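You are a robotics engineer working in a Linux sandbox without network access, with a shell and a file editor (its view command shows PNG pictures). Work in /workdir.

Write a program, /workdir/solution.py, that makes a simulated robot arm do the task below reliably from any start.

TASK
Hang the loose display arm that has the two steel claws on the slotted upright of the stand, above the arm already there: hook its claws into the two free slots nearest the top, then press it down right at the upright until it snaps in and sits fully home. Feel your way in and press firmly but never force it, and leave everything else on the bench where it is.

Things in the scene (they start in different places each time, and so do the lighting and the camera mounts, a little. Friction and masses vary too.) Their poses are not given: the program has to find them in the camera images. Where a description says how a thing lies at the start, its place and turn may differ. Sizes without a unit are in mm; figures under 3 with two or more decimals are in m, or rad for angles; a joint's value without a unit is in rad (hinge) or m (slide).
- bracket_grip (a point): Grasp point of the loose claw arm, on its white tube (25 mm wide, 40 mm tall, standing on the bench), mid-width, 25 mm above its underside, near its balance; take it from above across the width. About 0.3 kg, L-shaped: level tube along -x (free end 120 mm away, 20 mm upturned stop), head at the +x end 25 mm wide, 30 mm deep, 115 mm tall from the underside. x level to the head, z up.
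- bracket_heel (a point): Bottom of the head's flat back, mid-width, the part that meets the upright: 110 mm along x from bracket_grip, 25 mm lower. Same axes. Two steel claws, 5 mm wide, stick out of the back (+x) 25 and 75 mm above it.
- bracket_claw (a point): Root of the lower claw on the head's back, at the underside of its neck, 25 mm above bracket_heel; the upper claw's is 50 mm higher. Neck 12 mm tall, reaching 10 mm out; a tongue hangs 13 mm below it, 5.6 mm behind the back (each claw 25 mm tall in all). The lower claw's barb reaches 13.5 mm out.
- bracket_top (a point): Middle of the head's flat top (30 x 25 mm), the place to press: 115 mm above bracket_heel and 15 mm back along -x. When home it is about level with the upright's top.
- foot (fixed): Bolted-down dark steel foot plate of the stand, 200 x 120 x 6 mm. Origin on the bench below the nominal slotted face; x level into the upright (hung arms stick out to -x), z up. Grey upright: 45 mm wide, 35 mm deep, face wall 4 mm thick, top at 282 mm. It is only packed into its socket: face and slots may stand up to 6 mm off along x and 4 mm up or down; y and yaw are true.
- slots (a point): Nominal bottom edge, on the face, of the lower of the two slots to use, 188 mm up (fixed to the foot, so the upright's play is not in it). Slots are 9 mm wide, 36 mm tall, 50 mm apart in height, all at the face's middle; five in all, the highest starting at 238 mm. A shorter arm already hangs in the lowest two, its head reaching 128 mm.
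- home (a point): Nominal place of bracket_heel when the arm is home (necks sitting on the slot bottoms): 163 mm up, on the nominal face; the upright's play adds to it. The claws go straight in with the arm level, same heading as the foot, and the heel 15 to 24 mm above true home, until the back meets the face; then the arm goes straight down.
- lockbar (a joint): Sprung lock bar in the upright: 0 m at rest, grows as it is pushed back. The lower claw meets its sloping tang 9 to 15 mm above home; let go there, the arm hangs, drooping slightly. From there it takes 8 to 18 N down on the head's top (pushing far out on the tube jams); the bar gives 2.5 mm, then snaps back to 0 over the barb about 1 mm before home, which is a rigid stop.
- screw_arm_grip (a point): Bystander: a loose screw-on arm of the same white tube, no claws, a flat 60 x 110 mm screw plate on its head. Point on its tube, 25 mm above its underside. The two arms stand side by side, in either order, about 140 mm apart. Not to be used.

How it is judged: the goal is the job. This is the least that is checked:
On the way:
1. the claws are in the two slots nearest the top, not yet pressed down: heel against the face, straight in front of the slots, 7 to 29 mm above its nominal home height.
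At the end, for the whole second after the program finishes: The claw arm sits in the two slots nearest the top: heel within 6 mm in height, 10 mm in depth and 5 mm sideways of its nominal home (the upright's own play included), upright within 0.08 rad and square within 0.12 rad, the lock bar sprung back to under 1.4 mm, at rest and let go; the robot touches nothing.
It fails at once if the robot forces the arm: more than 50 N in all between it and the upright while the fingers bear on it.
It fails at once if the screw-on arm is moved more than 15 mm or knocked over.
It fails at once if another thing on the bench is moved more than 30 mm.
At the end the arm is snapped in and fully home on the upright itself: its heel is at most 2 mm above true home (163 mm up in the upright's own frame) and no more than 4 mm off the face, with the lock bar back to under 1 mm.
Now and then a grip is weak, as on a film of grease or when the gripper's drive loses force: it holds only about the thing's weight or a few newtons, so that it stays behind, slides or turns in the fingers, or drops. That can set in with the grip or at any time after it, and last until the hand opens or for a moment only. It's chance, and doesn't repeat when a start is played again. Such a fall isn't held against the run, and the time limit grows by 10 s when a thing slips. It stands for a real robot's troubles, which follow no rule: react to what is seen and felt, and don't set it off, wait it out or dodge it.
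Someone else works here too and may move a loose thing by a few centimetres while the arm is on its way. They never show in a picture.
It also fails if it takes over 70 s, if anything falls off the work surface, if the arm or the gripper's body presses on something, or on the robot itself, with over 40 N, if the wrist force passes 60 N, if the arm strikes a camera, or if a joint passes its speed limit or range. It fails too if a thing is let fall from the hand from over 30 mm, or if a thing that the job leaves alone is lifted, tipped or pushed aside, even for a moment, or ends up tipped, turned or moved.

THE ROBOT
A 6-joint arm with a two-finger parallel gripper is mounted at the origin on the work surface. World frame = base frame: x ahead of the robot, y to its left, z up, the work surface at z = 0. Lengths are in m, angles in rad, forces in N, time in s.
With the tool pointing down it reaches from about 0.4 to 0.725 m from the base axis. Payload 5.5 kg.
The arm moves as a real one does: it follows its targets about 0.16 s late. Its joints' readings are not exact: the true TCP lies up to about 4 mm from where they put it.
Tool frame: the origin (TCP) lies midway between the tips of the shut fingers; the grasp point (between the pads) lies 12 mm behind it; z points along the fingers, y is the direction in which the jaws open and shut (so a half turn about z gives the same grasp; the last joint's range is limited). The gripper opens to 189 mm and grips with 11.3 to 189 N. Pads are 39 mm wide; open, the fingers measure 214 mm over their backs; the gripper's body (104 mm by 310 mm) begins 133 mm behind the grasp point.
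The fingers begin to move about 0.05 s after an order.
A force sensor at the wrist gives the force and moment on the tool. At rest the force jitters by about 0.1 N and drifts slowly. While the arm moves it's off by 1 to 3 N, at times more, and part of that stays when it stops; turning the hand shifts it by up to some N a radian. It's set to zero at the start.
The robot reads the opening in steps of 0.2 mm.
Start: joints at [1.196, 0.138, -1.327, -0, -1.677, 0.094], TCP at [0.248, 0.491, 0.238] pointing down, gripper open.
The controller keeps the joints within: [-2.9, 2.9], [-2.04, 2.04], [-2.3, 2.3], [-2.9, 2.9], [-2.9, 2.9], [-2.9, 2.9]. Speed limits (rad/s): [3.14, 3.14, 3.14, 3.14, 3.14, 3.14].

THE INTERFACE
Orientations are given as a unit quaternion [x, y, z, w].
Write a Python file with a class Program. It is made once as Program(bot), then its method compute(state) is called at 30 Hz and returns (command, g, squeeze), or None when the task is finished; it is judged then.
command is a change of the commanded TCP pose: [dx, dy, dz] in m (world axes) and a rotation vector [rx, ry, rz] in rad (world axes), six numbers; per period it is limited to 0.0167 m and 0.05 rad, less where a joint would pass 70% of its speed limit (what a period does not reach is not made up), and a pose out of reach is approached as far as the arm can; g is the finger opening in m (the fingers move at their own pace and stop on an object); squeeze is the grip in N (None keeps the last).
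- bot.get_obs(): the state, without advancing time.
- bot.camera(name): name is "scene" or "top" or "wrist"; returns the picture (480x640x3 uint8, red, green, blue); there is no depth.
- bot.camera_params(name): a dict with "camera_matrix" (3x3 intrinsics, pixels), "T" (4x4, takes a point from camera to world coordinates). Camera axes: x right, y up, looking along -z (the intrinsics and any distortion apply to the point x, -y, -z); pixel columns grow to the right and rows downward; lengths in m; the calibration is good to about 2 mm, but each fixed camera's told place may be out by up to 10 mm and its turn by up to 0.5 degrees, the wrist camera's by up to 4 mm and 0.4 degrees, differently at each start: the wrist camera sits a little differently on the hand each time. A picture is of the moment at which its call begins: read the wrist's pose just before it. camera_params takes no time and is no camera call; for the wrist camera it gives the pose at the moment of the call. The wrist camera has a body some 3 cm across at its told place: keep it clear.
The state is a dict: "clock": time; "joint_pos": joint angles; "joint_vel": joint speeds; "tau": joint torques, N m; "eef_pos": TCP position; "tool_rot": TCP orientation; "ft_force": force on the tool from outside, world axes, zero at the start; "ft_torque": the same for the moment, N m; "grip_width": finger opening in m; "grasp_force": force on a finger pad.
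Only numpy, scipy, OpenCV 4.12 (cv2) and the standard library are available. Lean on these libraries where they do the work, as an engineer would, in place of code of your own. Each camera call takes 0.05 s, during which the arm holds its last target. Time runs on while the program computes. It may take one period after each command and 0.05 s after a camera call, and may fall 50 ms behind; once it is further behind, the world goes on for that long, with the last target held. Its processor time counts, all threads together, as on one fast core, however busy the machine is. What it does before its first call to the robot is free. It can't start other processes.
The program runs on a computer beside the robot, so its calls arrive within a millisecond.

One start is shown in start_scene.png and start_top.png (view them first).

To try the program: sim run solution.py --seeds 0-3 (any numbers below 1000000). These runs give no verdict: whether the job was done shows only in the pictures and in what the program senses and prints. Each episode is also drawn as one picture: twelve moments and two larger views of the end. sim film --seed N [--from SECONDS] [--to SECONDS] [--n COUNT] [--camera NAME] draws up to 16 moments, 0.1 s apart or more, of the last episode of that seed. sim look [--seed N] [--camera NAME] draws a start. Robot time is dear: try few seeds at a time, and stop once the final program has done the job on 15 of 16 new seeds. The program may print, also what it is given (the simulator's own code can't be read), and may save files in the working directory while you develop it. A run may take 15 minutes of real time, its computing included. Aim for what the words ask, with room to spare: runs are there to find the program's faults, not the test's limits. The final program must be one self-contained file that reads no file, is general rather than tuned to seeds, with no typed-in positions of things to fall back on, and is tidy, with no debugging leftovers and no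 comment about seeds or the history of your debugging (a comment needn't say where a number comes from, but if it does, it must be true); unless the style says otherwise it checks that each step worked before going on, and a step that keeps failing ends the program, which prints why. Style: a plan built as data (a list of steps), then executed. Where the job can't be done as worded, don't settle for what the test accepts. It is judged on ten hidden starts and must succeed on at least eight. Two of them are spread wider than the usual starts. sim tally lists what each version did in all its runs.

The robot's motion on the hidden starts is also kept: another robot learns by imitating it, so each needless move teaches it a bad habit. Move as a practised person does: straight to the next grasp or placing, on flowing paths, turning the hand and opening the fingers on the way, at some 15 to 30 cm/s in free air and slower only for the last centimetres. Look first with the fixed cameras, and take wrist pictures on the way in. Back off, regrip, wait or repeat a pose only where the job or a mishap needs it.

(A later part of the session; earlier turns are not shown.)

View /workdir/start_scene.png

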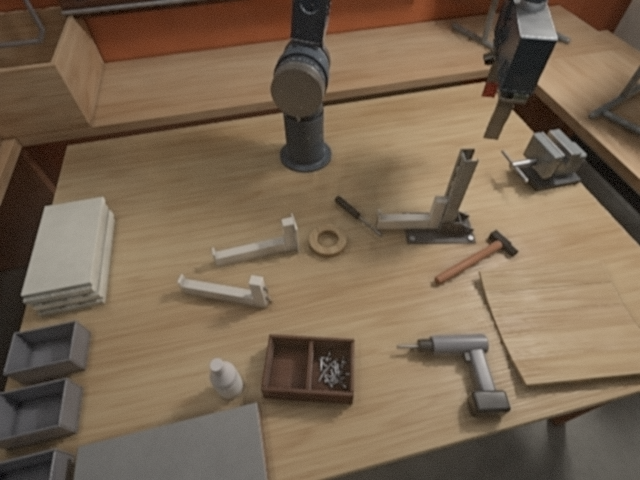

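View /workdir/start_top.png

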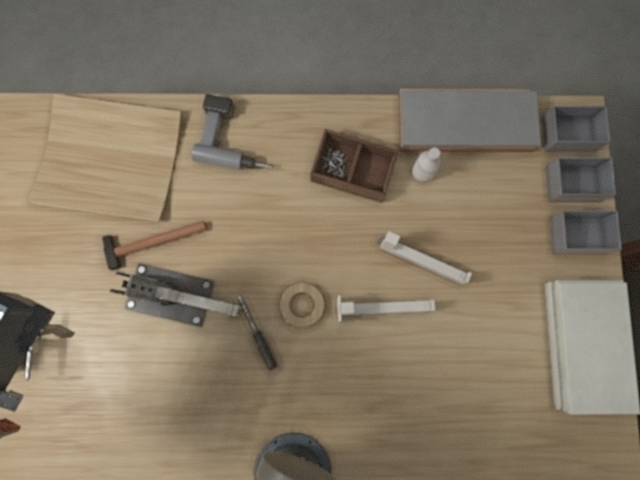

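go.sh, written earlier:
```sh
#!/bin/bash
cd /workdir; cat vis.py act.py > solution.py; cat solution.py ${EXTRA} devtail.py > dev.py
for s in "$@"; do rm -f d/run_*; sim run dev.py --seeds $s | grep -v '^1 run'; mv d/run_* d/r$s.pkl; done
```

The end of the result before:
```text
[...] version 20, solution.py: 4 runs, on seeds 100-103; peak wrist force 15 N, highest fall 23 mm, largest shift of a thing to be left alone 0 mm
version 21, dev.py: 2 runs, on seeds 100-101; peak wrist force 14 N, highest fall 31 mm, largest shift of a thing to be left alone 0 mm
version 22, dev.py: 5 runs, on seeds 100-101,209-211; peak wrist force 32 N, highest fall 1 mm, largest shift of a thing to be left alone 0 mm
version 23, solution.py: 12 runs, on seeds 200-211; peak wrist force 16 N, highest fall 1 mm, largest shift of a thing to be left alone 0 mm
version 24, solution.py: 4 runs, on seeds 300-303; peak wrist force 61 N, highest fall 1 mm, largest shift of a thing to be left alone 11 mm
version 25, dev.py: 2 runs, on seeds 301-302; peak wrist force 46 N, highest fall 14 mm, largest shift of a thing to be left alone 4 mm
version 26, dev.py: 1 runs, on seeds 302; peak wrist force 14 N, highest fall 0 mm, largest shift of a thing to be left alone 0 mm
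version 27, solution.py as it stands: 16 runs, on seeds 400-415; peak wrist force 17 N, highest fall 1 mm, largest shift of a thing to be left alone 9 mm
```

```bash
cd /workdir && sim tally --help; sim --help; sim film --help; ls pics | tail -30
```

```bash
cd /workdir && sed -n 320,452p act.py
```

```text
usage: sim tally [-h] [program]

positional arguments:
  program

options:
  -h, --help  show this help message and exit
usage: sim [-h] {run,look,film,tally} ...

positional arguments:
  {run,look,film,tally}

options:
  -h, --help            show this help message and exit
usage: sim film [-h] [--seed SEED] [--from START] [--to STOP] [--n N]
                [--camera CAMERA]

options:
  -h, --help       show this help message and exit
  --seed SEED
  --from START
  --to STOP
  --n N
  --camera CAMERA
film_69_302.png
film_69_303.png
film_70_302.png
film_71_301.png
film_72_302.png
film_76_400.png
film_76_401.png
film_76_402.png
film_76_403.png
film_80_404.png
film_80_405.png
film_80_406.png
film_80_407.png
film_84_408.png
film_84_409.png
film_84_410.png
film_84_411.png
film_88_412.png
film_88_413.png
film_88_414.png
film_88_415.png
look_1.png
look_2.png
look_3.png
look_4.png
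look_5.png
part_0_5.png
part_1_10.png
part_2_2.png
part_3_302.png
```

```text

    def heel_at(self, gap, height):
        """The hand's pose that puts the heel before the slots.  The way in is a slight, sinking swing
        about the wrist that ends level at the face.  No joint then has to reverse for the way down,
        which would make it stick and throw the arm some millimetres off its line."""
        side, up = np.array(PROBES[self.probe]) * MM
        rise = np.interp(gap, (0, 0.015, 0.03, STANDOFF, 0.12), (0, 0.0015, 0.006, 0.026, 0.05))
        heel = frame((-gap, side, height + up + rise), pitch=np.clip(gap, 0, STANDOFF) / HAND_LENGTH)
        arm = self.belief.upright() @ heel @ nudge(-HEEL)
        return self.hand_pose(arm @ np.linalg.inv(self.belief.arm()), self.hang_yaw)

    def in_upright(self, point):
        """Where a point given in the tool frame is now, in the upright's frame."""
        return apply(np.linalg.solve(self.belief.upright(), self.belief.tool(self.hand.reading)), point)

    def heel(self):
        """The heel's gap to the face and its height, taking the current try for the slots as right."""
        x, _, z = self.in_upright(apply(self.belief.arm(), HEEL))
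        return -x, z - PROBES[self.probe][1] * MM

    def choose_grasp(self):
        """Of the two grasps, prefer the one with the camera over the head, unless the last joint
        could then not turn the arm to the stand the short way."""
        arm, foot = self.belief.arm(), self.belief.foot()
        short = wrap(heading(foot) - heading(arm))
        options = []
        for half_turns, turn in product(range(-3, 4), (short, short - 2 * np.pi * np.sign(short))):
            yaw = heading(arm) + half_turns * np.pi
            if max(abs(last_joint(arm[:3, 3], yaw)) + 0.15, abs(last_joint(foot[:3, 3], yaw + turn))) < WRIST_RANGE:
                options.append((abs(turn) + 1.2 * (half_turns % 2), yaw, yaw + turn, half_turns))
        if not options:
            raise Failed("the last joint cannot turn the claw arm to the stand")
        _, self.grasp_yaw, self.hang_yaw, half_turns = min(options)
        self.grasp = frame(yaw=half_turns * np.pi) @ GRASP

    def feel_grip(self):
        if self.hand.state["grip_width"] < TUBE_WIDTH - 0.008:
            raise Lost("the arm has left the fingers")
        if self.hand.state["grasp_force"] < 0.93 * SQUEEZE:
            self.slip = "the grip has lost force"

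    def check_hold(self):
        self.feel_grip()
        if self.slip:
            raise Slipped(self.slip)

    # -- the steps

    def survey(self):
        fingers = self.picture("wrist")
        views = [self.picture("top"), self.picture("scene")]
        score, stand = find_stand(views)
        if score < 0.7:
            raise Failed("the stand is not in the pictures")
        (score, arm), (_, self.screw_arm) = find_arms(views, stand)
        if score < 0.7:
            raise Failed("the claw arm is not in the pictures")
        self.belief = Belief(stand)
        self.belief.leave_arm(arm)
        yield from self.belief.lock_on(fingers, ("left", "right"), Belief.MOUNT.start + 1, (0, -0.003, 0.003))

    def way_past_stand(self, goal):
        """Waypoints that keep over the upright and give the wrist camera a good look at it."""
        start, foot = self.hand.target, self.belief.foot()[:3, 3]
        yaw = start[3] + np.clip(0.35 * (goal[3] - start[3]), -0.7, 0.4)
        passing = np.r_[apply(frame(foot, yaw), (-0.1, 0.06, OVER_STAND)), yaw, 0, 0]
        passing[:2] = unit(passing[:2]) * np.clip(norm(passing[:2]), INNER_RADIUS, 0.66)
        onward = goal - passing
        if self.stand_sightings and (start - passing)[:2] @ onward[:2] > 0:
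            return []
        past_upright = (foot[:2] - passing[:2]) @ unit(onward[:2]) + 0.15
        rising = start + 0.45 * (passing - start)
        leaving = passing + np.clip(past_upright / norm(onward[:2]), 0, 1) * onward
        rising[2] = leaving[2] = OVER_STAND
        return [(rising, 0.06), (passing, 0.09), (leaving, 0.09)]

    def reach(self):
        """Come down to the tube, but no lower than its top unless the latest picture shows it."""
        hand, standing = self.hand, stands(self.belief.arm())
        if standing:
            self.choose_grasp()
        grasp = self.over_grasp(0)
        near = span((grasp - hand.target) * [1, 1, 0, 1, 1, 1]) < 0.04
        way = [] if near else self.way_past_stand(grasp)
        hover = np.clip(hand.target[2] - grasp[2], 0, 0.06)

        def route():
            above = [] if near else [(self.over_grasp(OVER_CLUTTER), 0.06)]
            if not self.arm_seen:
                return way + above + [(self.over_grasp(hover), 0.0)] * 2
            return way + above + [(self.over_grasp(hover), 0.02), (self.over_grasp(min(hover, 0.02)), 0.002)]

        hand.opening, self.arm_seen = OPEN if standing else OPEN + 0.015, False
        self.eye = self.watch(self.look_on_the_way, 0.25)
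        deadline, hovered = hand.clock + 12, 0.0
        for _ in hand.travel(route, end_speed=0.025):
            hovered = 0.0 if self.arm_seen or hand.target[2] > 0.09 else hovered + hand.dt
            if hovered > 2 or hand.clock > deadline:
                raise Lost("the wrist camera does not find the claw arm")
            if norm(hand.forces[-1]) > 20:
                hand.hold()
                raise Lost("the fingers have run into something")
            yield
        if not self.stand_sightings:
            raise Failed("the wrist camera has not found the stand")
        if standing:
            hand.opening = SNUG
        yield from self.feel_down()

    def feel_down(self):
        """The last centimetres.  If something low lies close beside the arm, stay just above it."""
        hand = self.hand
        hand.zero_force()
        for _ in chain(hand.travel(lambda: [(self.over_grasp(0), 0.001)], 0.03, 0.02), hand.settle(0.003)):
            if hand.force[2] > 8:
                break
            yield
        else:
            return
        hand.hold()
        if hand.pose[2] > self.over_grasp(0.012)[2]:
            raise Lost("the fingers have run into something")
        hand.target = shifted(hand.target, 0.004 * UP)
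        yield from hand.wait(lambda: hand.force[2] < 1, 0.6)

    def close_on(self, width, squeeze):
        hand = self.hand
        hand.opening, hand.squeeze = 0.0, squeeze
        firm = yield from hand.wait(lambda: hand.state["grasp_force"] > 0.97 * squeeze, 0.7)
        if not firm or abs(hand.state["grip_width"] - width) > 0.003:
            raise Failed("the fingers have no firm hold")

    def grip(self):
```

```bash
cd /workdir && sim film --seed 400 --n 2 --camera top; python3 -c "
import cv2,glob,os
f=max(glob.glob('pics/*.png'),key=os.path.getmtime);print(f,cv2.imread(f).shape)"
```

```text
picture: /workdir/pics/part_4_400.png
pics/part_4_400.png (450, 1200, 3)
```

```bash
cd /workdir && for s in $(seq 401 415); do sim film --seed $s --n 2 --camera top; done
```

View /workdir/pics/part_4_400.png

```text
picture: /workdir/pics/part_5_401.png
picture: /workdir/pics/part_6_402.png
picture: /workdir/pics/part_7_403.png
picture: /workdir/pics/part_8_404.png
picture: /workdir/pics/part_9_405.png
picture: /workdir/pics/part_10_406.png
picture: /workdir/pics/part_11_407.png
picture: /workdir/pics/part_12_408.png
picture: /workdir/pics/part_13_409.png
picture: /workdir/pics/part_14_410.png
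picture: /workdir/pics/part_15_411.png
picture: /workdir/pics/part_16_412.png
picture: /workdir/pics/part_17_413.png
picture: /workdir/pics/part_18_414.png
picture: /workdir/pics/part_19_415.png
```

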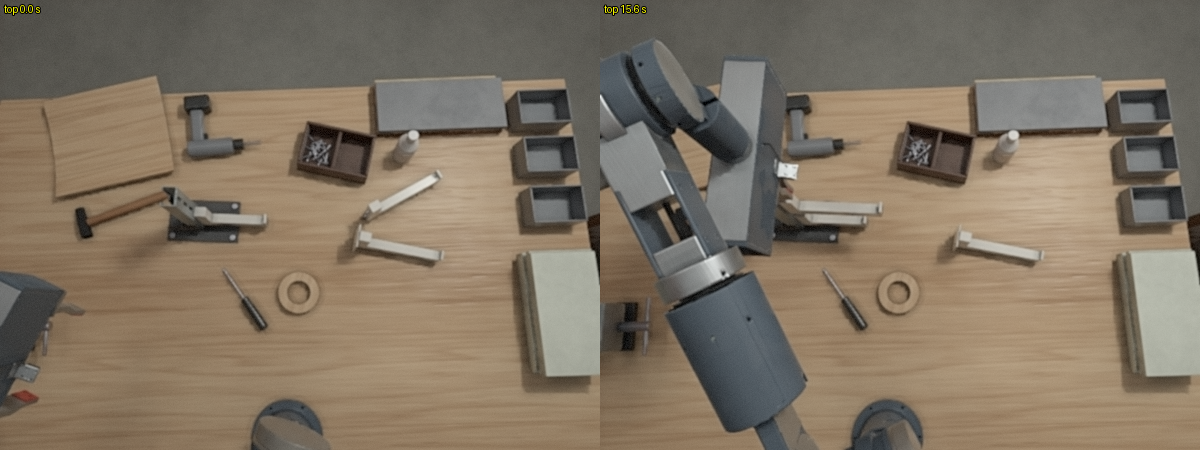

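```bash
cd /workdir && python3 -c "
import cv2,glob,numpy as np
t=[]
for s in range(400,416):
    f=glob.glob(f'pics/part_*_{s}.png')[0]; im=cv2.imread(f)
    a=cv2.cvtColor(im[:,:600],cv2.COLOR_BGR2GRAY);b=cv2.cvtColor(im[:,600:],cv2.COLOR_BGR2GRAY)
    d=np.clip(128+2.5*(b.astype(float)-a),0,255).astype(np.uint8)[70:370,150:550].copy()
    cv2.putText(d,str(s),(330,290),0,0.7,255,2);t.append(d)
cv2.imwrite('d/a.png',np.vstack([np.hstack(t[i:i+4]) for i in range(0,16,4)]))"
```

View /workdir/d/a.png

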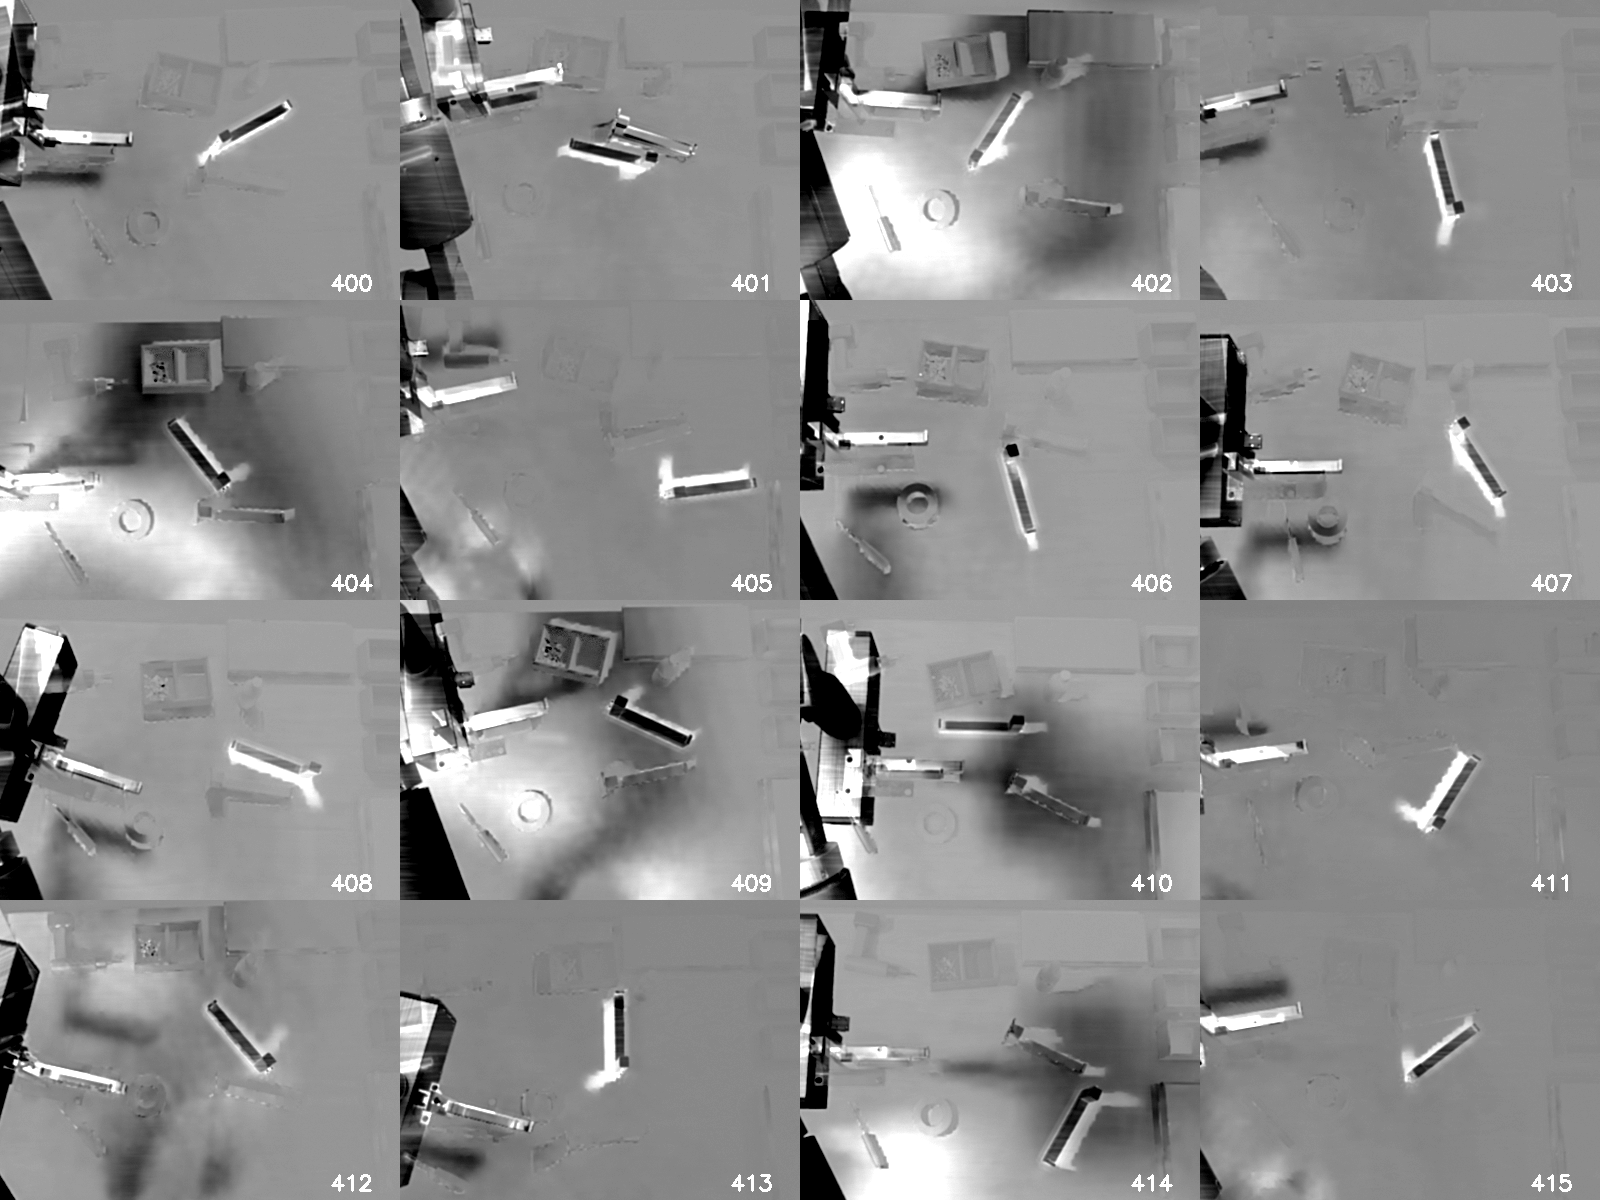

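```bash
cd /workdir && sim film --seed 401 --from 3.8 --to 8.3 --n 16 --camera wrist; sim film --seed 401 --from 3.8 --to 8.3 --n 16 --camera scene
```

```text
picture: /workdir/pics/part_20_401.png
picture: /workdir/pics/part_21_401.png
```

View /workdir/pics/part_20_401.png

View /workdir/pics/part_21_401.png

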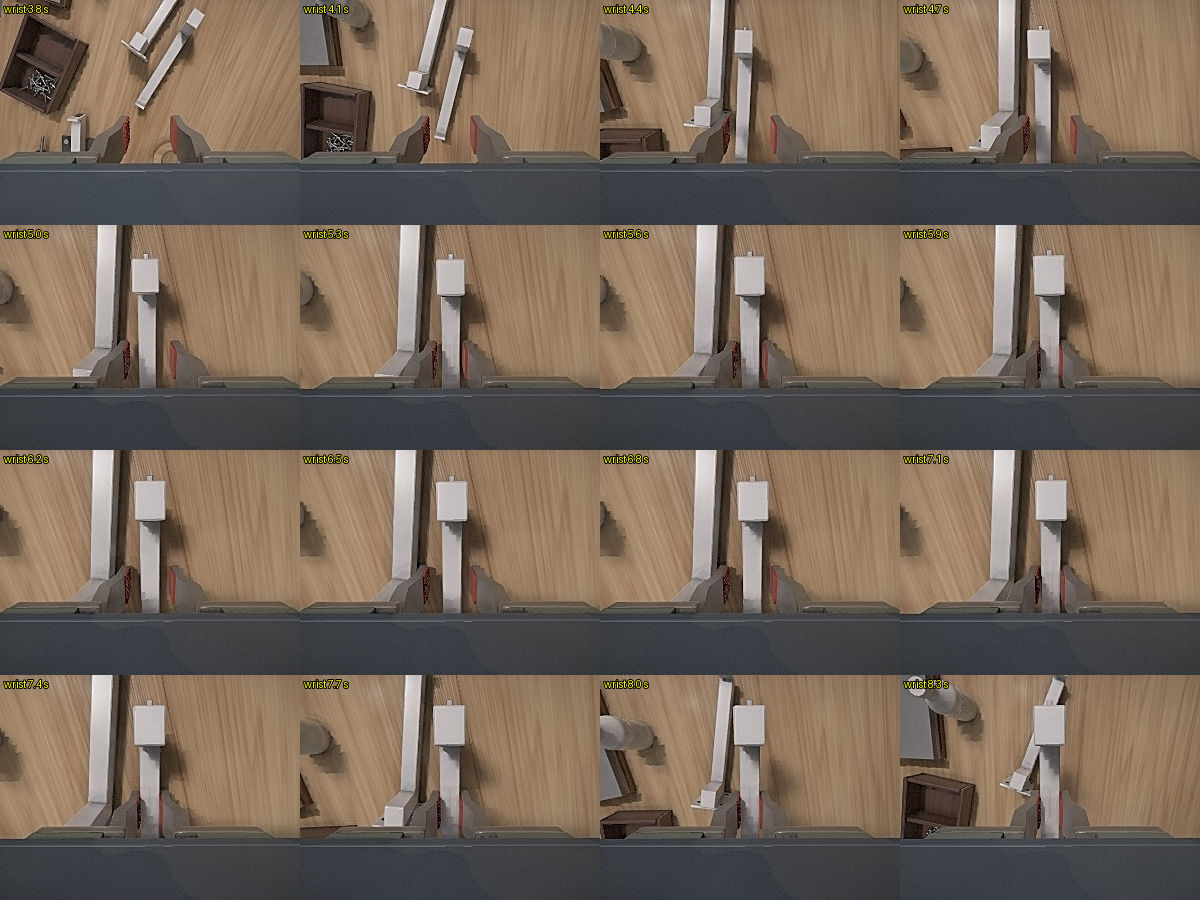

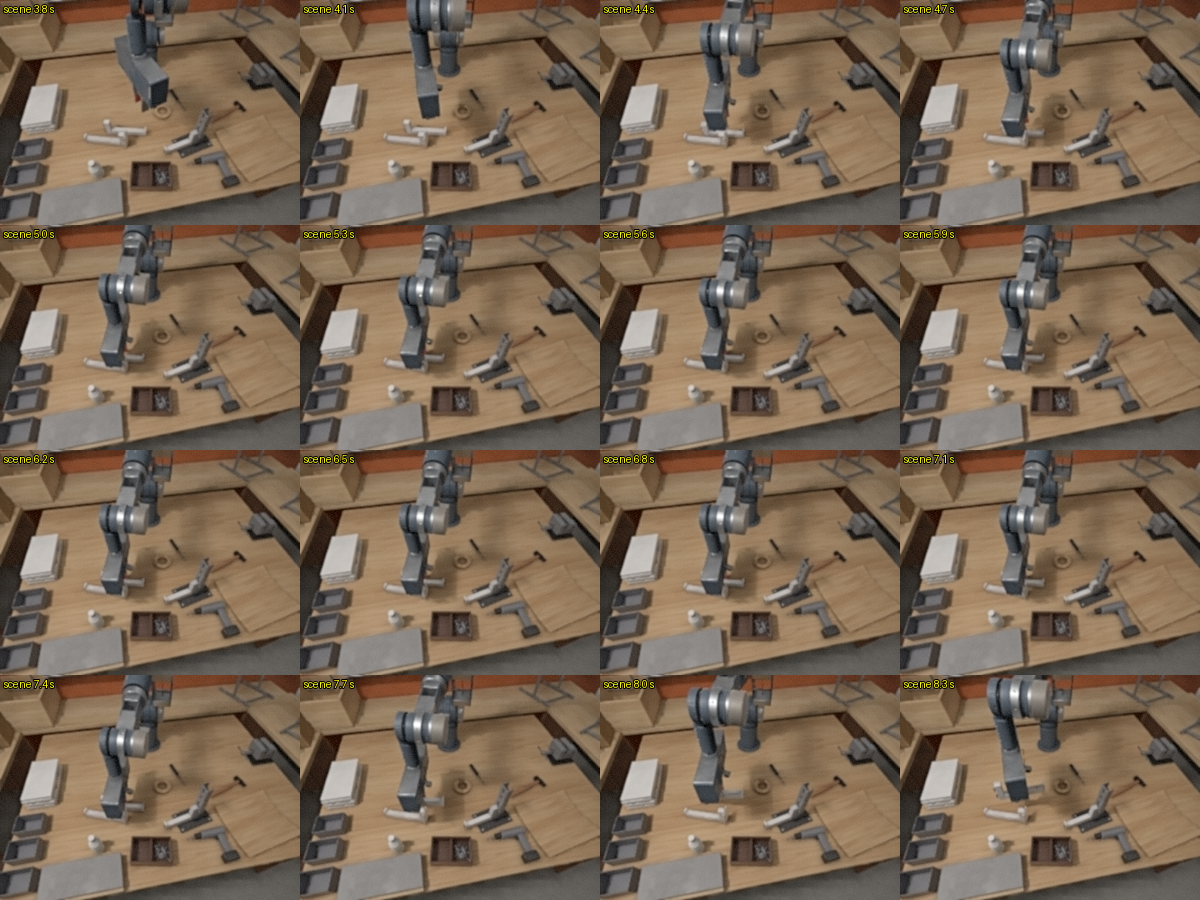

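```bash
cd /workdir && cat vis.py
```

```bash
cd /workdir && cat go.sh; cat kin.py | head -80; ls d | head -80; cat x_slip.py; cat rp.py
```

```text
"""Hang the claw arm in the two top slots of the stand and press it home.

The fixed cameras give rough places.  Wrist pictures taken on the move refine them, along
with the camera's own mounting, by fitting box models to edges.  The last millimetres are
done by touch.  The job itself is the list PLAN at the end of the file.
"""
import copy
from collections import Counter, deque, namedtuple
from itertools import chain, product

import cv2
import numpy as np
from scipy.optimize import lsq_linear
from scipy.spatial.transform import Rotation

cv2.setNumThreads(1)
MM = 1e-3
UP = np.array([0.0, 0.0, 1.0])
norm = np.linalg.norm


# ---------------------------------------------------------------------------- geometry

def frame(position=(0, 0, 0), yaw=0.0, pitch=0.0, roll=0.0):
    T = np.eye(4)
    T[:3, :3] = Rotation.from_euler("ZYX", [yaw, pitch, roll]).as_matrix()
    T[:3, 3] = position
    return T


def nudge(position, rotvec=(0, 0, 0)):
    T = np.eye(4)
    T[:3, :3] = cv2.Rodrigues(np.array(rotvec, float))[0]
    T[:3, 3] = position
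    return T


def apply(T, points):
    return np.asarray(points) @ T[:3, :3].T + T[:3, 3]


def heading(T):
    return np.arctan2(T[1, 0], T[0, 0])


def wrap(angle):
    return (angle + np.pi) % (2 * np.pi) - np.pi


def unit(vectors):
    return vectors / (norm(vectors, axis=-1, keepdims=True) + 1e-12)


def limited(vector, length):
    return unit(vector) * min(length, norm(vector))


class Shape:
    """A union of boxes (x0, x1, y0, y1, z0, z1, edge radius; mm), with points along its convex edges."""

    def __init__(self, boxes, spacing=5.0, only=None):
        boxes = np.array(boxes, float) * MM
        spans = boxes[:, :6].reshape(-1, 3, 2)
        self.low, self.high = spans[..., 0], spans[..., 1]
        self.corners = np.array([list(product(*span)) for span in spans])
        rows, radii = [], []
        for (span, radius), axis, i, j in product(zip(spans, boxes[:, 6]), range(3), (0, 1), (0, 1)):
            along, a, b = np.roll(np.eye(3), -axis, axis=0)
            start, end = span[axis] + [radius, -radius]
            count = round((end - start) / MM / (spacing if axis != 1 else spacing / 2) - 0.2)
            corner = a * span[(axis + 1) % 3, i] + b * span[(axis + 2) % 3, j]
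            for t in np.linspace(start, end, 2 * count + 1)[1::2]:
                rows.append((corner + t * along, along, a * (2 * i - 1), b * (2 * j - 1)))
                radii.append([radius])
        point, along, a, b = np.array(rows).transpose(1, 0, 2)
        convex = ~np.any([self.contains(point + 0.2 * MM * d) for d in (a + b, a - b, b - a)], axis=0)
        if only:
            convex &= only(*point.T / MM)
        self.points, self.along, self.a, self.b, self.radius = (
            column[convex] for column in (point, along, a, b, np.array(radii)))

    def contains(self, points):
        return ((points[:, None] > self.low) & (points[:, None] < self.high)).all(2).any(1)

    def hides(self, eye, points):
        """Which points have the shape between them and the eye (all in the shape's frame)."""
        inverse = 1 / (points - eye + 1e-12).T[:, :, None]
        t0, t1 = (self.low - eye).T[:, None] * inverse, (self.high - eye).T[:, None] * inverse
        enter, leave = np.minimum(t0, t1).max(0), np.maximum(t0, t1).min(0)
        return ((enter < leave) & (enter < 1) & (leave > 0)).any(1)

    def seen_from(self, eye):
        """Where each edge point appears, and whether it is crisp: a rounded edge is so only in outline."""
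        ray = unit(eye - self.points)
        facing = np.minimum((ray * self.a).sum(1), (ray * self.b).sum(1))
        outward = unit(np.cross(self.along, ray))
        outward *= np.sign((outward * (self.a + self.b)).sum(1, keepdims=True))
        outline = (facing < 0.08) & (np.abs((ray * self.along).sum(1)) < 0.95)
        return self.points + self.radius * (outward - self.a - self.b), outline | (self.radius[:, 0] == 0)


# The arms have their origin below the grasp point, on the tube's underside.
TUBE = [(-120, 80, -12.5, 12.5, 0, 40, 2), (80, 110, -12.5, 12.5, 0, 115, 2), (-120, -114, -12.5, 12.5, 40, 60, 0)]
CLAW_ARM = Shape(TUBE + [(110, 120, -2.5, 2.5, z, z + 12, 0) for z in (25, 75)]
                 + [(115.6, 120, -2.5, 2.5, z - 13, z, 0) for z in (25, 75)])
SCREW_ARM = Shape(TUBE + [(110, 114, -30, 30, 0, 110, 0)])
RESTS = [np.eye(4), frame((0, 0, 0.0125), roll=np.pi / 2), frame((0, 0, 0.0125), roll=-np.pi / 2)]

# The stand's parts have their origin on the bench below the slotted face.
FOOT_BOXES = [(-100, 100, -60, 60, 0, 6, 0)]
HUNG_BOXES = [(-180, -30, -12.5, 12.5, 13, 53, 2), (-30, 0, -12.5, 12.5, 13, 128, 2)]
FOOT = Shape(FOOT_BOXES, spacing=8.0)
UPRIGHT = Shape([(0, 4, -22.5, -4.5, 60, 282, 0), (0, 4, 4.5, 22.5, 60, 282, 0), (0, 4, -4.5, 4.5, 274, 282, 0),
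                 (4, 35, -22.5, -20, 60, 282, 0), (4, 35, 20, 22.5, 60, 282, 0)]
                + [(0, 4, -4.5, 4.5, z - 14, z, 0) for z in (138, 188, 238)])
UPRIGHT_CLUTTER = Shape(HUNG_BOXES + [(0.3, 35, -22.2, 22.2, 0, 270, 0), (-1, 36, -24, 24, 7, 70, 0)])
STAND = Shape(FOOT_BOXES + HUNG_BOXES + [(0, 35, -22.5, 22.5, 0, 282, 0)])

# One finger in the tool frame, with its gripping face at y = 0.  Only the outline of its tip is fitted.
FINGER = Shape([(-18.5, 18.5, 0, 3.5, -47, -4, 0), (-18.8, 18.8, 3.5, 12.5, -47, -2.3, 0),
                (-21, 21, 6, 28, -70, -22, 0), (-24, 24, 8, 42, -140, -60, 0)], spacing=2.0,
               only=lambda x, y, z: ((y < 0.1) & (z > -4.1)) | ((abs(x) > 18.7) & (z > -2.4)))


def finger_frames(tool, opening):
    return tool @ nudge((0, opening / 2, 0)), tool @ nudge((0, -opening / 2, 0), (0, 0, np.pi))


# ------------------------------------------------------------------------------ vision

class View:
    """A picture and where it was taken from; for the wrist also the hand's pose, opening and twist."""

    CLEAR_ROWS = 318    # below this row the wrist camera may be looking at the gripper's body
    SHARP_WIDTH = 2.7   # pixels over which a sharp edge rises

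    def __init__(self, image, params, tool=None, opening=None, twist=None):
        self.K, self.T = np.array(params["camera_matrix"]), np.array(params["T"])
        self.tool, self.opening, self.twist = tool, opening, twist
        image = image if tool is None else image[:self.CLEAR_ROWS]
        red, green, blue = cv2.split(cv2.GaussianBlur(image.astype(np.float32), (0, 0), 0.7))
        self.light, self.tint = (red + green + blue) / 3, red - blue
        warmth = self.tint / (red + blue + 20)      # high on wood, in light or shadow
        self.grey = np.clip(1.8 * (1 - warmth / float(np.percentile(warmth[::8, ::8], 60))), 0, 1)
        self.seen = None
        if tool is not None:
            self.seen = np.ones_like(self.grey)
            for finger in finger_frames(tool, opening):
                self.paint(self.seen, FINGER, finger, 0)
            self.grey *= self.seen

    def paint(self, image, shape, pose, value, margin=1):
        """Fill a shape's outline in an image of this view's size."""
        for box in self.pixels(apply(np.linalg.solve(self.T, pose), shape.corners)):
            outline = cv2.convexHull(box.astype(np.int32))
            cv2.fillConvexPoly(image, outline, value)
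            cv2.polylines(image, [outline], True, value, margin)

    def pixels(self, points):
        """Pixels of points given in the camera frame."""
        return points[..., :2] / np.maximum(-points[..., 2:], MM) * [self.K[0, 0], -self.K[1, 1]] + self.K[:2, 2]

    def shows(self, pixels):
        return ((pixels > 3) & (pixels < np.array(self.light.shape[::-1]) - 4)).all(-1)

    def tool_before(self, seconds):
        T = nudge((0, 0, 0), -seconds * self.twist[3:]) @ self.tool
        T[:3, 3] = self.tool[:3, 3] - seconds * self.twist[:3]
        return T

    def edge_smears(self, pixels, normals):
        """How much wider than a sharp one each edge is, in pixels; not a number if it is faint."""
        grid = (pixels[:, None] + np.arange(-6, 7)[:, None] * normals[:, None]).astype(np.float32)
        profile = cv2.remap(self.light, grid, None, cv2.INTER_LINEAR, borderMode=cv2.BORDER_REPLICATE)
        step = np.abs(profile[:, -1] - profile[:, 0])
        width = 2 * step / (np.abs(profile[:, 2:] - profile[:, :-2]).max(1) + 1e-6)
        return np.where(step > 35, np.sqrt(np.maximum(width ** 2 - self.SHARP_WIDTH ** 2, 0)), np.nan)

    def edge_offsets(self, pixels, normals, smears, reach):
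        """Distance along each normal to the middle of the likeliest edge within reach, and its strength."""
        steps = np.arange(-reach - 1.5, reach + 1.6, 0.5)
        spread = 1.2 * normals[:, ::-1] * [1, -1] + 0.4 * smears[:, None] * normals     # to average over
        taps = pixels + np.linspace(-1, 1, 5)[:, None, None] * spread
        grid = (taps[:, :, None] + steps[:, None] * normals[:, None]).reshape(-1, len(steps), 2).astype(np.float32)
        slope = 0
        for channel, gain in ((self.light, 1), (self.tint, 1.4)):
            profile = cv2.remap(channel, grid, None, cv2.INTER_LINEAR, borderMode=cv2.BORDER_REPLICATE)
            profile = gain * profile.reshape(5, len(pixels), -1).mean(0)
            slope = slope + (profile[:, 2:] - profile[:, :-2]) ** 2
        slope = np.sqrt(slope)
        left, middle, right, steps = slope[:, :-2], slope[:, 1:-1], slope[:, 2:], steps[2:-2]
        merit = ((middle >= left) & (middle > right)) * middle * np.exp(-(steps / reach) ** 2)
        best = np.arange(len(pixels)), merit.argmax(1)
        bend = np.minimum((left - 2 * middle + right)[best], -1e-6)
        offsets = steps[best[1]] + np.clip(0.25 * (left - right)[best] / bend, -0.5, 0.5)
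        return offsets, middle[best] * (merit[best] > 0) * np.hypot(1, smears / 4)


class Overhead:
    """A view redrawn on a level plane as a map of what is not wood, for matching outlines."""

    HEIGHT = 0.03
    HALF = 0.24     # half the side of an outline's template
    UNSEEN = 0.5    # what a part of the outline scores where a wrist picture does not show it

    def __init__(self, view, centre, radius, cell, camera=None):
        camera = view.T if camera is None else camera
        self.eye, self.centre, self.cell = camera[:3, 3], np.array(centre[:2]), cell
        self.half, self.radius = int(self.HALF / cell), int(radius / cell)
        reach = self.half + self.radius
        plane = np.array([[cell, 0, centre[0] - reach * cell], [0, cell, centre[1] - reach * cell],
                          [0, 0, self.HEIGHT], [0, 0, 1]])
        homography = view.K @ np.diag([1, -1, -1]) @ np.linalg.inv(camera)[:3] @ plane
        warp = dict(M=homography, dsize=(2 * reach + 1,) * 2, flags=cv2.INTER_LINEAR | cv2.WARP_INVERSE_MAP)
        self.map = cv2.warpPerspective(view.grey, **warp)
        self.unseen = None if view.seen is None else 1 - cv2.warpPerspective(view.seen, **warp)

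    def scores(self, shape, pose):
        """For each shift of the pose: how much greyer its outline is inside than around."""
        rays = apply(pose, shape.corners) - self.eye
        flat = self.eye[:2] + rays[..., :2] * (self.HEIGHT - self.eye[2]) / np.minimum(rays[..., 2:], -0.01)
        inside = np.zeros((2 * self.half + 1,) * 2, np.uint8)
        for polygon in ((flat - self.centre) / self.cell + self.half) * 16:
            cv2.fillConvexPoly(inside, cv2.convexHull(polygon.astype(np.int32)), 1, shift=4)
        around = cv2.dilate(inside, None, iterations=round(0.012 / self.cell))
        x, y, w, h = cv2.boundingRect(around)
        inside, ring = (mask[y:y + h, x:x + w].astype(np.float32) for mask in (inside, around - inside))
        window = np.s_[y:y + h + 2 * self.radius, x:x + w + 2 * self.radius]
        scores = cv2.matchTemplate(self.map[window], inside / inside.sum() - ring / ring.sum(), cv2.TM_CCORR)
        if self.unseen is not None:
            scores += self.UNSEEN * cv2.matchTemplate(self.unseen[window], inside / inside.sum(), cv2.TM_CCORR)
        return scores

    def matches(self, shape, pose, turns, count=1):
        """The best few (score, pose), well apart, among shifts and turns of a pose at the centre."""
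        poses = [nudge(pose[:3, 3], turn * UP) @ nudge(-pose[:3, 3]) @ pose for turn in turns]
        scores = np.array([self.scores(shape, turned) for turned in poses])
        which, scores = scores.argmax(0), scores.max(0)
        found = []
        for _ in range(count):
            _, score, _, (column, row) = cv2.minMaxLoc(scores)
            shift = np.array([column - self.radius, row - self.radius, 0]) * self.cell
            found.append((score, nudge(shift) @ poses[which[row, column]]))
            cv2.circle(scores, (column, row), round(0.08 / self.cell), -1, cv2.FILLED)
        return found


def match_near(view, shape, pose, radius=0.03, turn=0.1, cell=0.003, camera=None):
    turns = np.linspace(-turn, turn, 2 * round(turn / 0.05) + 1)
    return Overhead(view, pose[:3, 3], radius, cell, camera).matches(shape, pose, turns)[0]


WORKSPACE = frame((0.5, 0, 0))
ALL_TURNS = np.linspace(-np.pi, np.pi, 40, endpoint=False)


def best_in_both(views, shape, poses):
    """Of some rough poses, the one that suits both fixed views best: (score, refined pose)."""
    results = []
    for pose in poses:
        score, pose = match_near(views[0], shape, pose)
        results.append((score + match_near(views[1], shape, pose, turn=0)[0], pose))
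    return max(results, key=lambda result: result[0])


def find_stand(views):
    rough = Overhead(views[0], WORKSPACE[:3, 3], 0.45, 0.008).matches(STAND, WORKSPACE, ALL_TURNS, 4)
    return best_in_both(views, STAND, [pose for _, pose in rough])


def find_fallen_arm(views, stand, screw_arm):
    """(score, pose) of the claw arm, whether it stands or lies on a side."""
    views, results = copy.deepcopy(views), []
    for view, (shape, pose) in product(views, ((STAND, stand), (SCREW_ARM, screw_arm))):
        view.paint(view.grey, shape, match_near(view, shape, pose, 0.04, 0.2)[1], 0, margin=5)
    overhead = Overhead(views[0], WORKSPACE[:3, 3], 0.56, 0.007)
    for rest in RESTS:
        rough = [pose for _, pose in overhead.matches(CLAW_ARM, WORKSPACE @ rest, ALL_TURNS, 2)]
        results.append(best_in_both(views, CLAW_ARM, rough + [pose @ frame(yaw=np.pi) for pose in rough]))
    return max(results, key=lambda result: result[0])


def find_arms(views, stand):
    """(score, pose) of the claw arm and of the screw-on arm."""
    rough = Overhead(views[0], WORKSPACE[:3, 3], 0.56, 0.007).matches(CLAW_ARM, WORKSPACE, ALL_TURNS, 5)
    hung = apply(stand, (-0.1, 0, 0))
    places = [pose for _, pose in rough if norm(pose[:3, 3] - hung) > 0.1][:3]
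    claws, screws = ([best_in_both(views, shape, [pose, pose @ frame(yaw=np.pi)]) for pose in places]
                     for shape in (CLAW_ARM, SCREW_ARM))
    pairs = [(claw, screw) for i, claw in enumerate(claws) for j, screw in enumerate(screws) if i != j]
    return max(pairs, key=lambda pair: pair[0][0] + pair[1][0])


class Clutter:
    """A cautious map of how high things stand on the bench, from the top view."""

    def __init__(self, view, stand, arm):
        self.view, self.stand = view, stand
        contrast = np.abs(view.light - cv2.medianBlur(view.light.astype(np.uint8), 31))
        things = ((view.grey > 0.5) | (contrast > 0.2 * view.light)).astype(np.float32)
        self.heights = things * np.where((view.grey > 0.5) & (view.light > 0.8 * np.median(view.light)), 0.135, 0.06)
        view.paint(self.heights, CLAW_ARM, arm, 0, margin=9)
        self.heights = cv2.dilate(cv2.morphologyEx(self.heights, cv2.MORPH_OPEN, np.ones((2, 2))), np.ones((11, 11)))

    def clear(self, points):
        seen_at = apply(np.linalg.inv(self.view.T), points * [1, 1, 0] + 0.04 * UP)
        pixels = self.view.pixels(seen_at).astype(np.float32)
        heights = cv2.remap(self.heights, pixels[None], None, cv2.INTER_NEAREST)[0]
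        heights[norm((points - apply(self.stand, (0.017, 0, 0)))[:, :2], axis=1) < 0.06] = 0.3
        return (points[:, 2] > heights).all()


Fit = namedtuple("Fit", "x P found")
# Shares of a part's edge points found in a picture: it has moved; it is there; it is there beyond doubt.
NO_FIT, GOOD_FIT, SURE_FIT = 0.38, 0.6, 0.68


class Belief:
    """Recursive least-squares estimate of the parts' poses and of the robot's own errors."""

    MOUNT = slice(0, 6)     # wrist camera's shift and turn from its told mounting
    ZOOM = slice(6, 7)      # its relative error of focal length
    TILT = slice(7, 10)     # true tool orientation against the joints' readings
    SAG = slice(10, 11)     # true tool height against them
    WARP = slice(11, 17)    # how the tool's position error changes across the bench
    JITTER = slice(17, 20)  # what remains of that error in one picture
    BASE = slice(20, 23)    # foot: x, y, yaw
    PLAY = slice(23, 25)    # upright in its socket: x, z
    ARM = slice(25, 31)     # claw arm: shift and turn
    LAG = slice(31, 32)     # how old the middle of a wrist picture's exposure is
    STANDING = [0.01, 0.01, 1e-4, 1e-4, 1e-4, 0.1]      # how far off a rough pose of the arm may be
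    LYING = [0.01, 0.003, 0.01, 0.03, 0.1, 0.02]
    SLIPPED = [0.005, 1e-4, 0.005, 0.002, 0.05, 0.001]

    def __init__(self, stand):
        self.stand_guess, self.arm_guess, self.held = stand, np.eye(4), False
        sigma = ([0.0025] * 3 + [0.004] * 3 + [0.004] + [0.003] * 3 + [0.002] + [0.003] * 6 + [0.0003] * 3
                 + [0.01, 0.01, 0.05] + [0.004, 0.003] + self.STANDING + [0.006])
        self.x, self.P = np.zeros(len(sigma)), np.diag(np.square(sigma))
        self.x[self.LAG] = 0.005

    def forget(self, block, sigma):
        self.x[block], self.P[block], self.P[:, block] = 0, 0, 0
        self.P[block, block] = np.diag(np.square(sigma))

    def place_arm(self, pose, sigma):
        """Start afresh from a pose of the arm: in the world, or in the tool frame while it is held."""
        self.arm_guess = pose
        self.forget(self.ARM, sigma)

    def leave_arm(self, pose):
        self.held = False
        self.place_arm(pose, self.STANDING)

    def take_arm(self, reading):
        """The fingers have closed: they centre and square the arm, and leave its height as it was."""
        def in_hand(x):
            return np.linalg.solve(self.tool(reading, x), self.arm(x))

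        pose = in_hand(self.x)
        height_row = [(in_hand(self.x + step)[2, 3] - pose[2, 3]) / 1e-5 for step in 1e-5 * np.eye(len(self.x))]
        carry_over = np.eye(len(self.x))
        carry_over[self.ARM] = np.outer([0, 0, -1, 0, 0, 0], height_row)
        self.P = carry_over @ self.P @ carry_over.T
        self.P[self.ARM, self.ARM] += np.diag(np.square([0.002, 1e-4, 0.0004, 0.002, 0.004, 0.001]))
        self.x[self.ARM], self.held = 0, True
        self.arm_guess = frame(pose[:3, 3] * [1, 0, 1], 0 if pose[0, 0] > 0 else np.pi, roll=np.pi)

    def tool(self, reading, x=None):
        """The true tool pose for a pose that the joints report."""
        x = self.x if x is None else x
        error = x[self.WARP].reshape(3, 2) @ (reading - WORKSPACE)[:2, 3] + x[self.SAG] * UP
        T = nudge((0, 0, 0), x[self.TILT]) @ reading
        T[:3, 3] = reading[:3, 3] + error
        return T

    def reading(self, tool):
        """The pose to command so that the tool truly gets to a pose."""
        return self.tool(tool, -self.x)

    def camera(self, view, x=None):
        x = self.x if x is None else x
        mount = np.linalg.solve(view.tool, view.T) @ nudge(x[self.MOUNT][:3], x[self.MOUNT][3:])
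        return self.tool(view.tool_before(x[self.LAG]), x) @ mount

    def foot(self, x=None):
        dx, dy, yaw = (self.x if x is None else x)[self.BASE]
        return self.stand_guess @ nudge((dx, dy, 0), (0, 0, yaw))

    def upright(self, x=None):
        dx, dz = (self.x if x is None else x)[self.PLAY]
        return self.foot(x) @ nudge((dx, 0, dz))

    def arm(self, x=None):
        """The arm's pose in the world, or in the tool frame while it is held."""
        offset = (self.x if x is None else x)[self.ARM]
        return self.arm_guess @ nudge(offset[:3], offset[3:])

    def layout(self, view, x):
        """Poses of the parts in the camera frame, stretched by the error of focal length."""
        zoom = 1 + x[self.ZOOM][0]
        eye = np.diag([zoom, zoom, 1, 1]) @ np.linalg.inv(self.camera(view, x))
        bench, hand = eye @ nudge(x[self.JITTER]), eye @ self.tool(view.tool_before(x[self.LAG]), x)
        left, right = finger_frames(hand, view.opening)
        return {"foot": bench @ self.foot(x), "upright": bench @ self.upright(x),
                "arm": (hand if self.held else bench) @ self.arm(x), "left": left, "right": right}

    SHAPES = {"foot": FOOT, "upright": UPRIGHT, "arm": CLAW_ARM, "left": FINGER, "right": FINGER}
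    BLOCKERS = [("upright", UPRIGHT_CLUTTER), *SHAPES.items()]

    def visible_edges(self, view, part, poses):
        """The part's edge points that the view shows, and their directions, in the part's frame."""
        shape = self.SHAPES[part]
        points, crisp = shape.seen_from(np.linalg.inv(poses[part])[:3, 3])
        probes = apply(poses[part], shape.points + 0.1 * MM * (shape.a + shape.b))
        index = np.flatnonzero(crisp & view.shows(view.pixels(probes)))
        for name, blocker in self.BLOCKERS:
            back = np.linalg.inv(poses[name])
            index = index[~blocker.hides(back[:3, 3], apply(back, probes[index]))]
        return points[index], shape.along[index]

    def fit(self, view, parts, reaches=(5, 3, 2, 2)):
        """Fit the parts' edges in a wrist view, pausing between stages.  The result holds, for each
        part in view, the share of edge points found: crosswise or lengthwise, whichever is less,
        with an allowance for a long side that is lost in shadow."""
        self.forget(self.JITTER, [np.hypot(0.0003, 0.2 * self.x[self.LAG][0] * norm(view.twist[:3]))] * 3)
        poses = self.layout(view, self.x)
        shown = {part: self.visible_edges(view, part, poses) for part in parts}
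        shown = {part: edges for part, edges in shown.items() if len(edges[0]) >= 15}
        if not shown:
            return Fit(self.x, self.P, {})

        def project(x, ahead=0.0):
            poses = self.layout(view, x)
            return view.pixels(np.vstack([apply(poses[part], points + ahead * along)
                                          for part, (points, along) in shown.items()]))

        owner = np.concatenate([[part] * len(points) for part, (points, _) in shown.items()])
        crosswise = np.concatenate([along[:, 0] < 0.5 for _, along in shown.values()])
        # Errors along an edge are shared, so many points count for little more than a few.
        worth = np.concatenate([[min(1.0, 20 / len(points))] * len(points) for points, _ in shown.values()])
        pixels = project(self.x)
        normals = unit(project(self.x, MM) - pixels)[:, ::-1] * [1, -1]
        J = np.array([((project(self.x + step) - pixels) * normals).sum(1) / 1e-5
                      for step in 1e-5 * np.eye(len(self.x))]).T
        yield
        flow = np.abs(J[:, self.LAG.start])     # pixels a second across each edge
        smears = 2 * self.x[self.LAG] * flow
        noise = np.hypot(0.6, 0.15 * smears)
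        change, prior = np.zeros_like(self.x), np.linalg.inv(self.P)
        for reach in reaches:
            offsets, strength = view.edge_offsets(project(self.x + change), normals, smears, reach)
            target = offsets + J @ change
            for tolerance in (0.8 * reach, 0.5 * reach, 0.4 * reach):
                miss = (target - J @ change) / tolerance
                weight = worth * np.clip((strength - 2) / 10, 0, 1) / ((1 + miss ** 2) * noise) ** 2
                information = prior + J.T @ (weight[:, None] * J)
                change = np.linalg.solve(information, J.T @ (weight * target))
        hit = (np.abs(target - J @ change) < 2 * noise) & (strength > 4)
        found = {}
        for part in shown:
            groups = ((owner == part) & crosswise, 0.0), ((owner == part) & ~crosswise, 0.2)
            found[part] = min(hit[group].mean() + allowance for group, allowance in groups if group.sum() >= 6)
        if "arm" in found and not self.held and self.misplaces_stop(view, self.x + change):
            found["arm"] -= 0.25
        weight *= [found[part] > GOOD_FIT for part in owner]
        P = np.linalg.inv(prior + J.T @ (weight[:, None] * J))
        return Fit(self.x + P @ J.T @ (weight * target), P, found)

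    def misplaces_stop(self, view, x):
        """Whether the arm's outline fails to end at its stop, whose edges and shadow look alike."""
        pose = self.layout(view, x)["arm"]
        pixels = view.pixels(apply(pose, [(-0.117, 0, 0.058), (-0.123, 0, 0.058)]))
        if not (-0.115 < np.linalg.inv(pose)[0, 3] < 0 and view.shows(pixels).all()):
            return False
        columns, rows = pixels.round().astype(int).T
        on, beyond = view.grey[rows, columns]
        return view.seen[rows, columns].all() and on - beyond < 0.3

    def measure_lag(self, view):
        """Learn the length of the exposure from how the motion has smeared the foot's edges."""
        poses = self.layout(view, self.x)
        points, along = self.visible_edges(view, "foot", poses)
        pixels = view.pixels(apply(poses["foot"], points))
        normals = unit(view.pixels(apply(poses["foot"], points + MM * along)) - pixels)[:, ::-1] * [1, -1]
        older = self.x.copy()
        older[self.LAG] += 0.001
        moved = view.pixels(apply(self.layout(view, older)["foot"], points)) - pixels
        flow = np.abs((moved * normals).sum(1)) / 0.001
        exposures = view.edge_smears(pixels, normals)[flow > 100] / flow[flow > 100]
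        if np.isfinite(exposures).sum() > 10:
            column = self.P[:, self.LAG.start]
            gain = column / (column[self.LAG] + 0.003 ** 2)
            self.x = self.x + gain * (np.nanmedian(exposures) / 2 - self.x[self.LAG])
            self.P = self.P - np.outer(gain, column)

    def accept(self, fit):
        self.x, self.P = fit.x, fit.P

    def lock_on(self, view, parts, index, starts, to_beat=0.0):
        """Fit from several starting values of one parameter, lest parallel edges be mistaken for
        each other.  Accepts the best fit if it is good, and returns whether it was."""
        best_share, best = max(GOOD_FIT, to_beat), None
        for start in starts:
            trial = copy.deepcopy(self)
            trial.x[index] += start
            fit = yield from trial.fit(view, parts, (9, 6, 3, 2, 2))
            share = min(fit.found.get(part, 0) for part in parts)
            if share > best_share:
                best_share, best = share, fit
            if share > 0.85:
                break
            yield
        if best:
            self.accept(best)
        return best is not None

    def refit_arm(self, view, pose, sigma, to_beat=0.0):
        """Fit the arm afresh from a rough pose; the belief changes only if that works."""
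        trial = copy.deepcopy(self)
        trial.place_arm(pose, sigma)
        found = yield from trial.lock_on(view, ("arm",), self.ARM.start, (0, -0.005, 0.005, -0.01, 0.01), to_beat)
        if found:
            self.arm_guess, self.x, self.P = pose, trial.x, trial.P
        return found
```

```text
#!/bin/bash
cd /workdir; cat vis.py act.py > solution.py; cat solution.py ${EXTRA} devtail.py > dev.py
for s in "$@"; do rm -f d/run_*; sim run dev.py --seeds $s | grep -v '^1 run'; python3 pack.py $s; done
import pickle
from du import *
L,P,F=pickle.load(open('d/r211.pkl','rb'));st0=P[0][1];MNT=np.linalg.solve(toolT(st0),P[0][2]['T']);K=P[0][2]['camera_matrix']
class Bot:
    def camera_params(s,n):return dict(T=s.T@MNT,camera_matrix=K)
rng=np.random.default_rng(1);bad=0;N=300
UP_=Shape([(0,35,-22.5,22.5,0,282,0)])
FING=np.array([*product((-20,20),(-45,0,45),(0,-60))])*MM
for i in range(N):
    while 1:
        sp=np.array([rng.uniform(.38,.72),rng.uniform(.0,.38),0]);ap=np.array([rng.uniform(.40,.70),rng.uniform(-.48,-.15),0])
        if norm(sp)<.73 and .42<norm(ap)<.73 and norm(sp-ap)>.38:break
    stand=frame(sp,np.radians(rng.uniform(55,120)));arm=frame(ap,rng.uniform(-3.14,3.14))
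    bot=Bot();h=Hand(st0);j=Job(bot,h);b=j.belief=Belief(stand);b.leave_arm(arm);hist=[forward(h.joints)[0]]*5;t=0
    R=dict(n=0,clear=1,err=0,j5=0,t=0)
    def go(g,name):
        global t
        k=0
        for _ in g:
            h.command();T=forward(h.joints)[0];hist.append(T);bot.T=hist[-5];h.reading=bot.T;h.clock+=PERIOD;j.arm_seen=True;k+=1
            if name=='reach' and k%6==0 and j.would_show(apply(stand,[(0,0,0),(.015,0,.28)])).all():R['n']+=1;j.stand_sightings+=1
            pts=np.vstack([BODY,FING]+([apply(b.arm(),CLAW_ARM.corners.reshape(-1,3))] if b.held else []))
            q=apply(np.linalg.solve(stand,T),pts);d=norm(np.maximum(0,np.maximum(UP_.low-q,q-UP_.high)),axis=1)
            if d.min()<R['clear']:R['clear']=float(d.min());R['at']='%s %d %s'%(name,d.argmin(),apply(np.linalg.solve(stand,T),(0,0,0)))
            R['j5']=max(R['j5'],-h.joints[4])
    try:go(j.reach(),'reach')
    except Failed as e:print(sp,heading(stand),ap,heading(arm),e);continue
    def err():
        for _ in range(30):h.command()
        d=difference(forward(h.joints)[0],pose_matrix(h.target));R['err']=max(R['err'],norm(d[:3]),norm(d[3:])*.2)
    err();h.reading=forward(h.joints)[0];b.take_arm(h.reading);j.check_hold=lambda:0;go(j.carry(),'carry');err();R['t']=h.clock
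    h.target=j.heel_at(0,ENTRY);err()
    tool=stand@nudge((-PRESS_SETBACK,0,.172+.115+.008))@nudge(-j.grasp[:3,3])@j.grasp
    lean=np.clip((norm(tool[:2,3])-.7)/.45,0,.08);tool[:3,:3]=nudge((0,0,0),lean*unit(np.cross(tool[:3,3],UP)))[:3,:3]@tool[:3,:3];h.target=j.hand_pose(tool,j.hang_yaw);err()
    if R['n']<2 or R['clear']<.03 or R['err']>.0005 or R['j5']>2.05 or 'fail' in R:bad+=1;print(sp[:2],'%.0f'%np.degrees(heading(stand)),ap[:2],'%.1f'%heading(arm),{k:round(float(v),3) if not isinstance(v,str) else v for k,v in R.items()})
print(bad,N)
a.png
b.png
ex.pkl
last.png
r0.pkl
r1.pkl
r10.pkl
r100.pkl
r101.pkl
r2.pkl
r209.pkl
r210.pkl
r211.pkl
r3.pkl
r301.pkl
r302.pkl
r4.pkl
r5.pkl
r6.pkl
r7.pkl
r8.pkl
r9.pkl
run_0
s0.pkl
s1.pkl
s10.pkl
s11.pkl
s2.pkl
s3.pkl
s4.pkl
s5.pkl
s6.pkl
s7.pkl
s8.pkl
s9.pkl
scene.png
top.png

# dev only: a short opening of the fingers, as a stand-in for a grip that fails
import os as _o
_Q=Program
class Program(_Q):
    def compute(s,st):
        r=_Q.compute(s,st)
        if r is None:return r
        s.n=getattr(s,'n',0);s.t0=getattr(s,'t0',None)
        if s.t0 is None and s.step.name==WHEN[0] and eval(WHEN[1]):s.t0=st['clock'];print('inject',s.t0)
        if s.t0 is not None and s.n<WHEN[2]:
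            s.n+=1;return r[0],WHEN[3],r[2]
        return r
import pickle,sys,importlib
from du import *
import old,solution
class Bot:
    def get_obs(s):return s.p[1]
    def camera_params(s,n):return (s.p if n=='wrist' else [p for p in s.P if p[0]==n][0])[2]
    def camera(s,n):return (s.p if n=='wrist' else [p for p in s.P if p[0]==n][0])[3]
def replay(M,s,verbose=False):
    L,P,F=pickle.load(open(f'd/r{s}.pkl','rb'));bot=Bot();bot.P=P;bot.p=[p for p in P if p[0]=='wrist'][0]
    h=M.Hand(P[0][1]);j=M.Job(bot,h);run(j.survey());b=j.belief
    clk=np.array([l['st']['clock'] for l in L]);ref=[l for l in L if l['step']=='lower'][-1];R=toolT(ref['st'])
    def q():return apply(np.linalg.solve(b.upright(),b.tool(R)),(0,0,0))*1e3
    res={};sh=[];of=M.Belief.fit
    def fit(b_,*a,**k):
        r=yield from of(b_,*a,**k);sh.append(fm(r.found));return r
    M.Belief.fit=fit
    for n,p in enumerate(P[3:-2],3):
        if p[0]!='wrist':continue
        bot.p=p;l=L[min(np.searchsorted(clk,p[1]['clock']),len(L)-1)];sh.clear()
        if l['step']=='reach' and not b.held:run(j.look_on_the_way());res['pick']=q()
        elif l['step'] in('carry','insert','lower','back off'):
            if not b.held:b.take_arm(toolT([k for k in L if k['step']=='carry'][0]['st']));res['pick']=q()
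            run(j.look_at_held_arm());res['end']=q()
        elif b.held:break
        if verbose:print(n,l['step'],sh,q(),b.x[31:]*1e3,b.arm()[:3,3]*1e3)
    M.Belief.fit=of
    return res,b.x[31:]*1e3,j.stand_sightings
if __name__=='__main__':
  for s in sys.argv[1:]:
    for M in(old,solution):
        r,lag,n=replay(M,s,len(sys.argv)==2 and M is solution);print(s,M.__name__[:3],r,r['pick']-r.get('end',0),lag,n)
```

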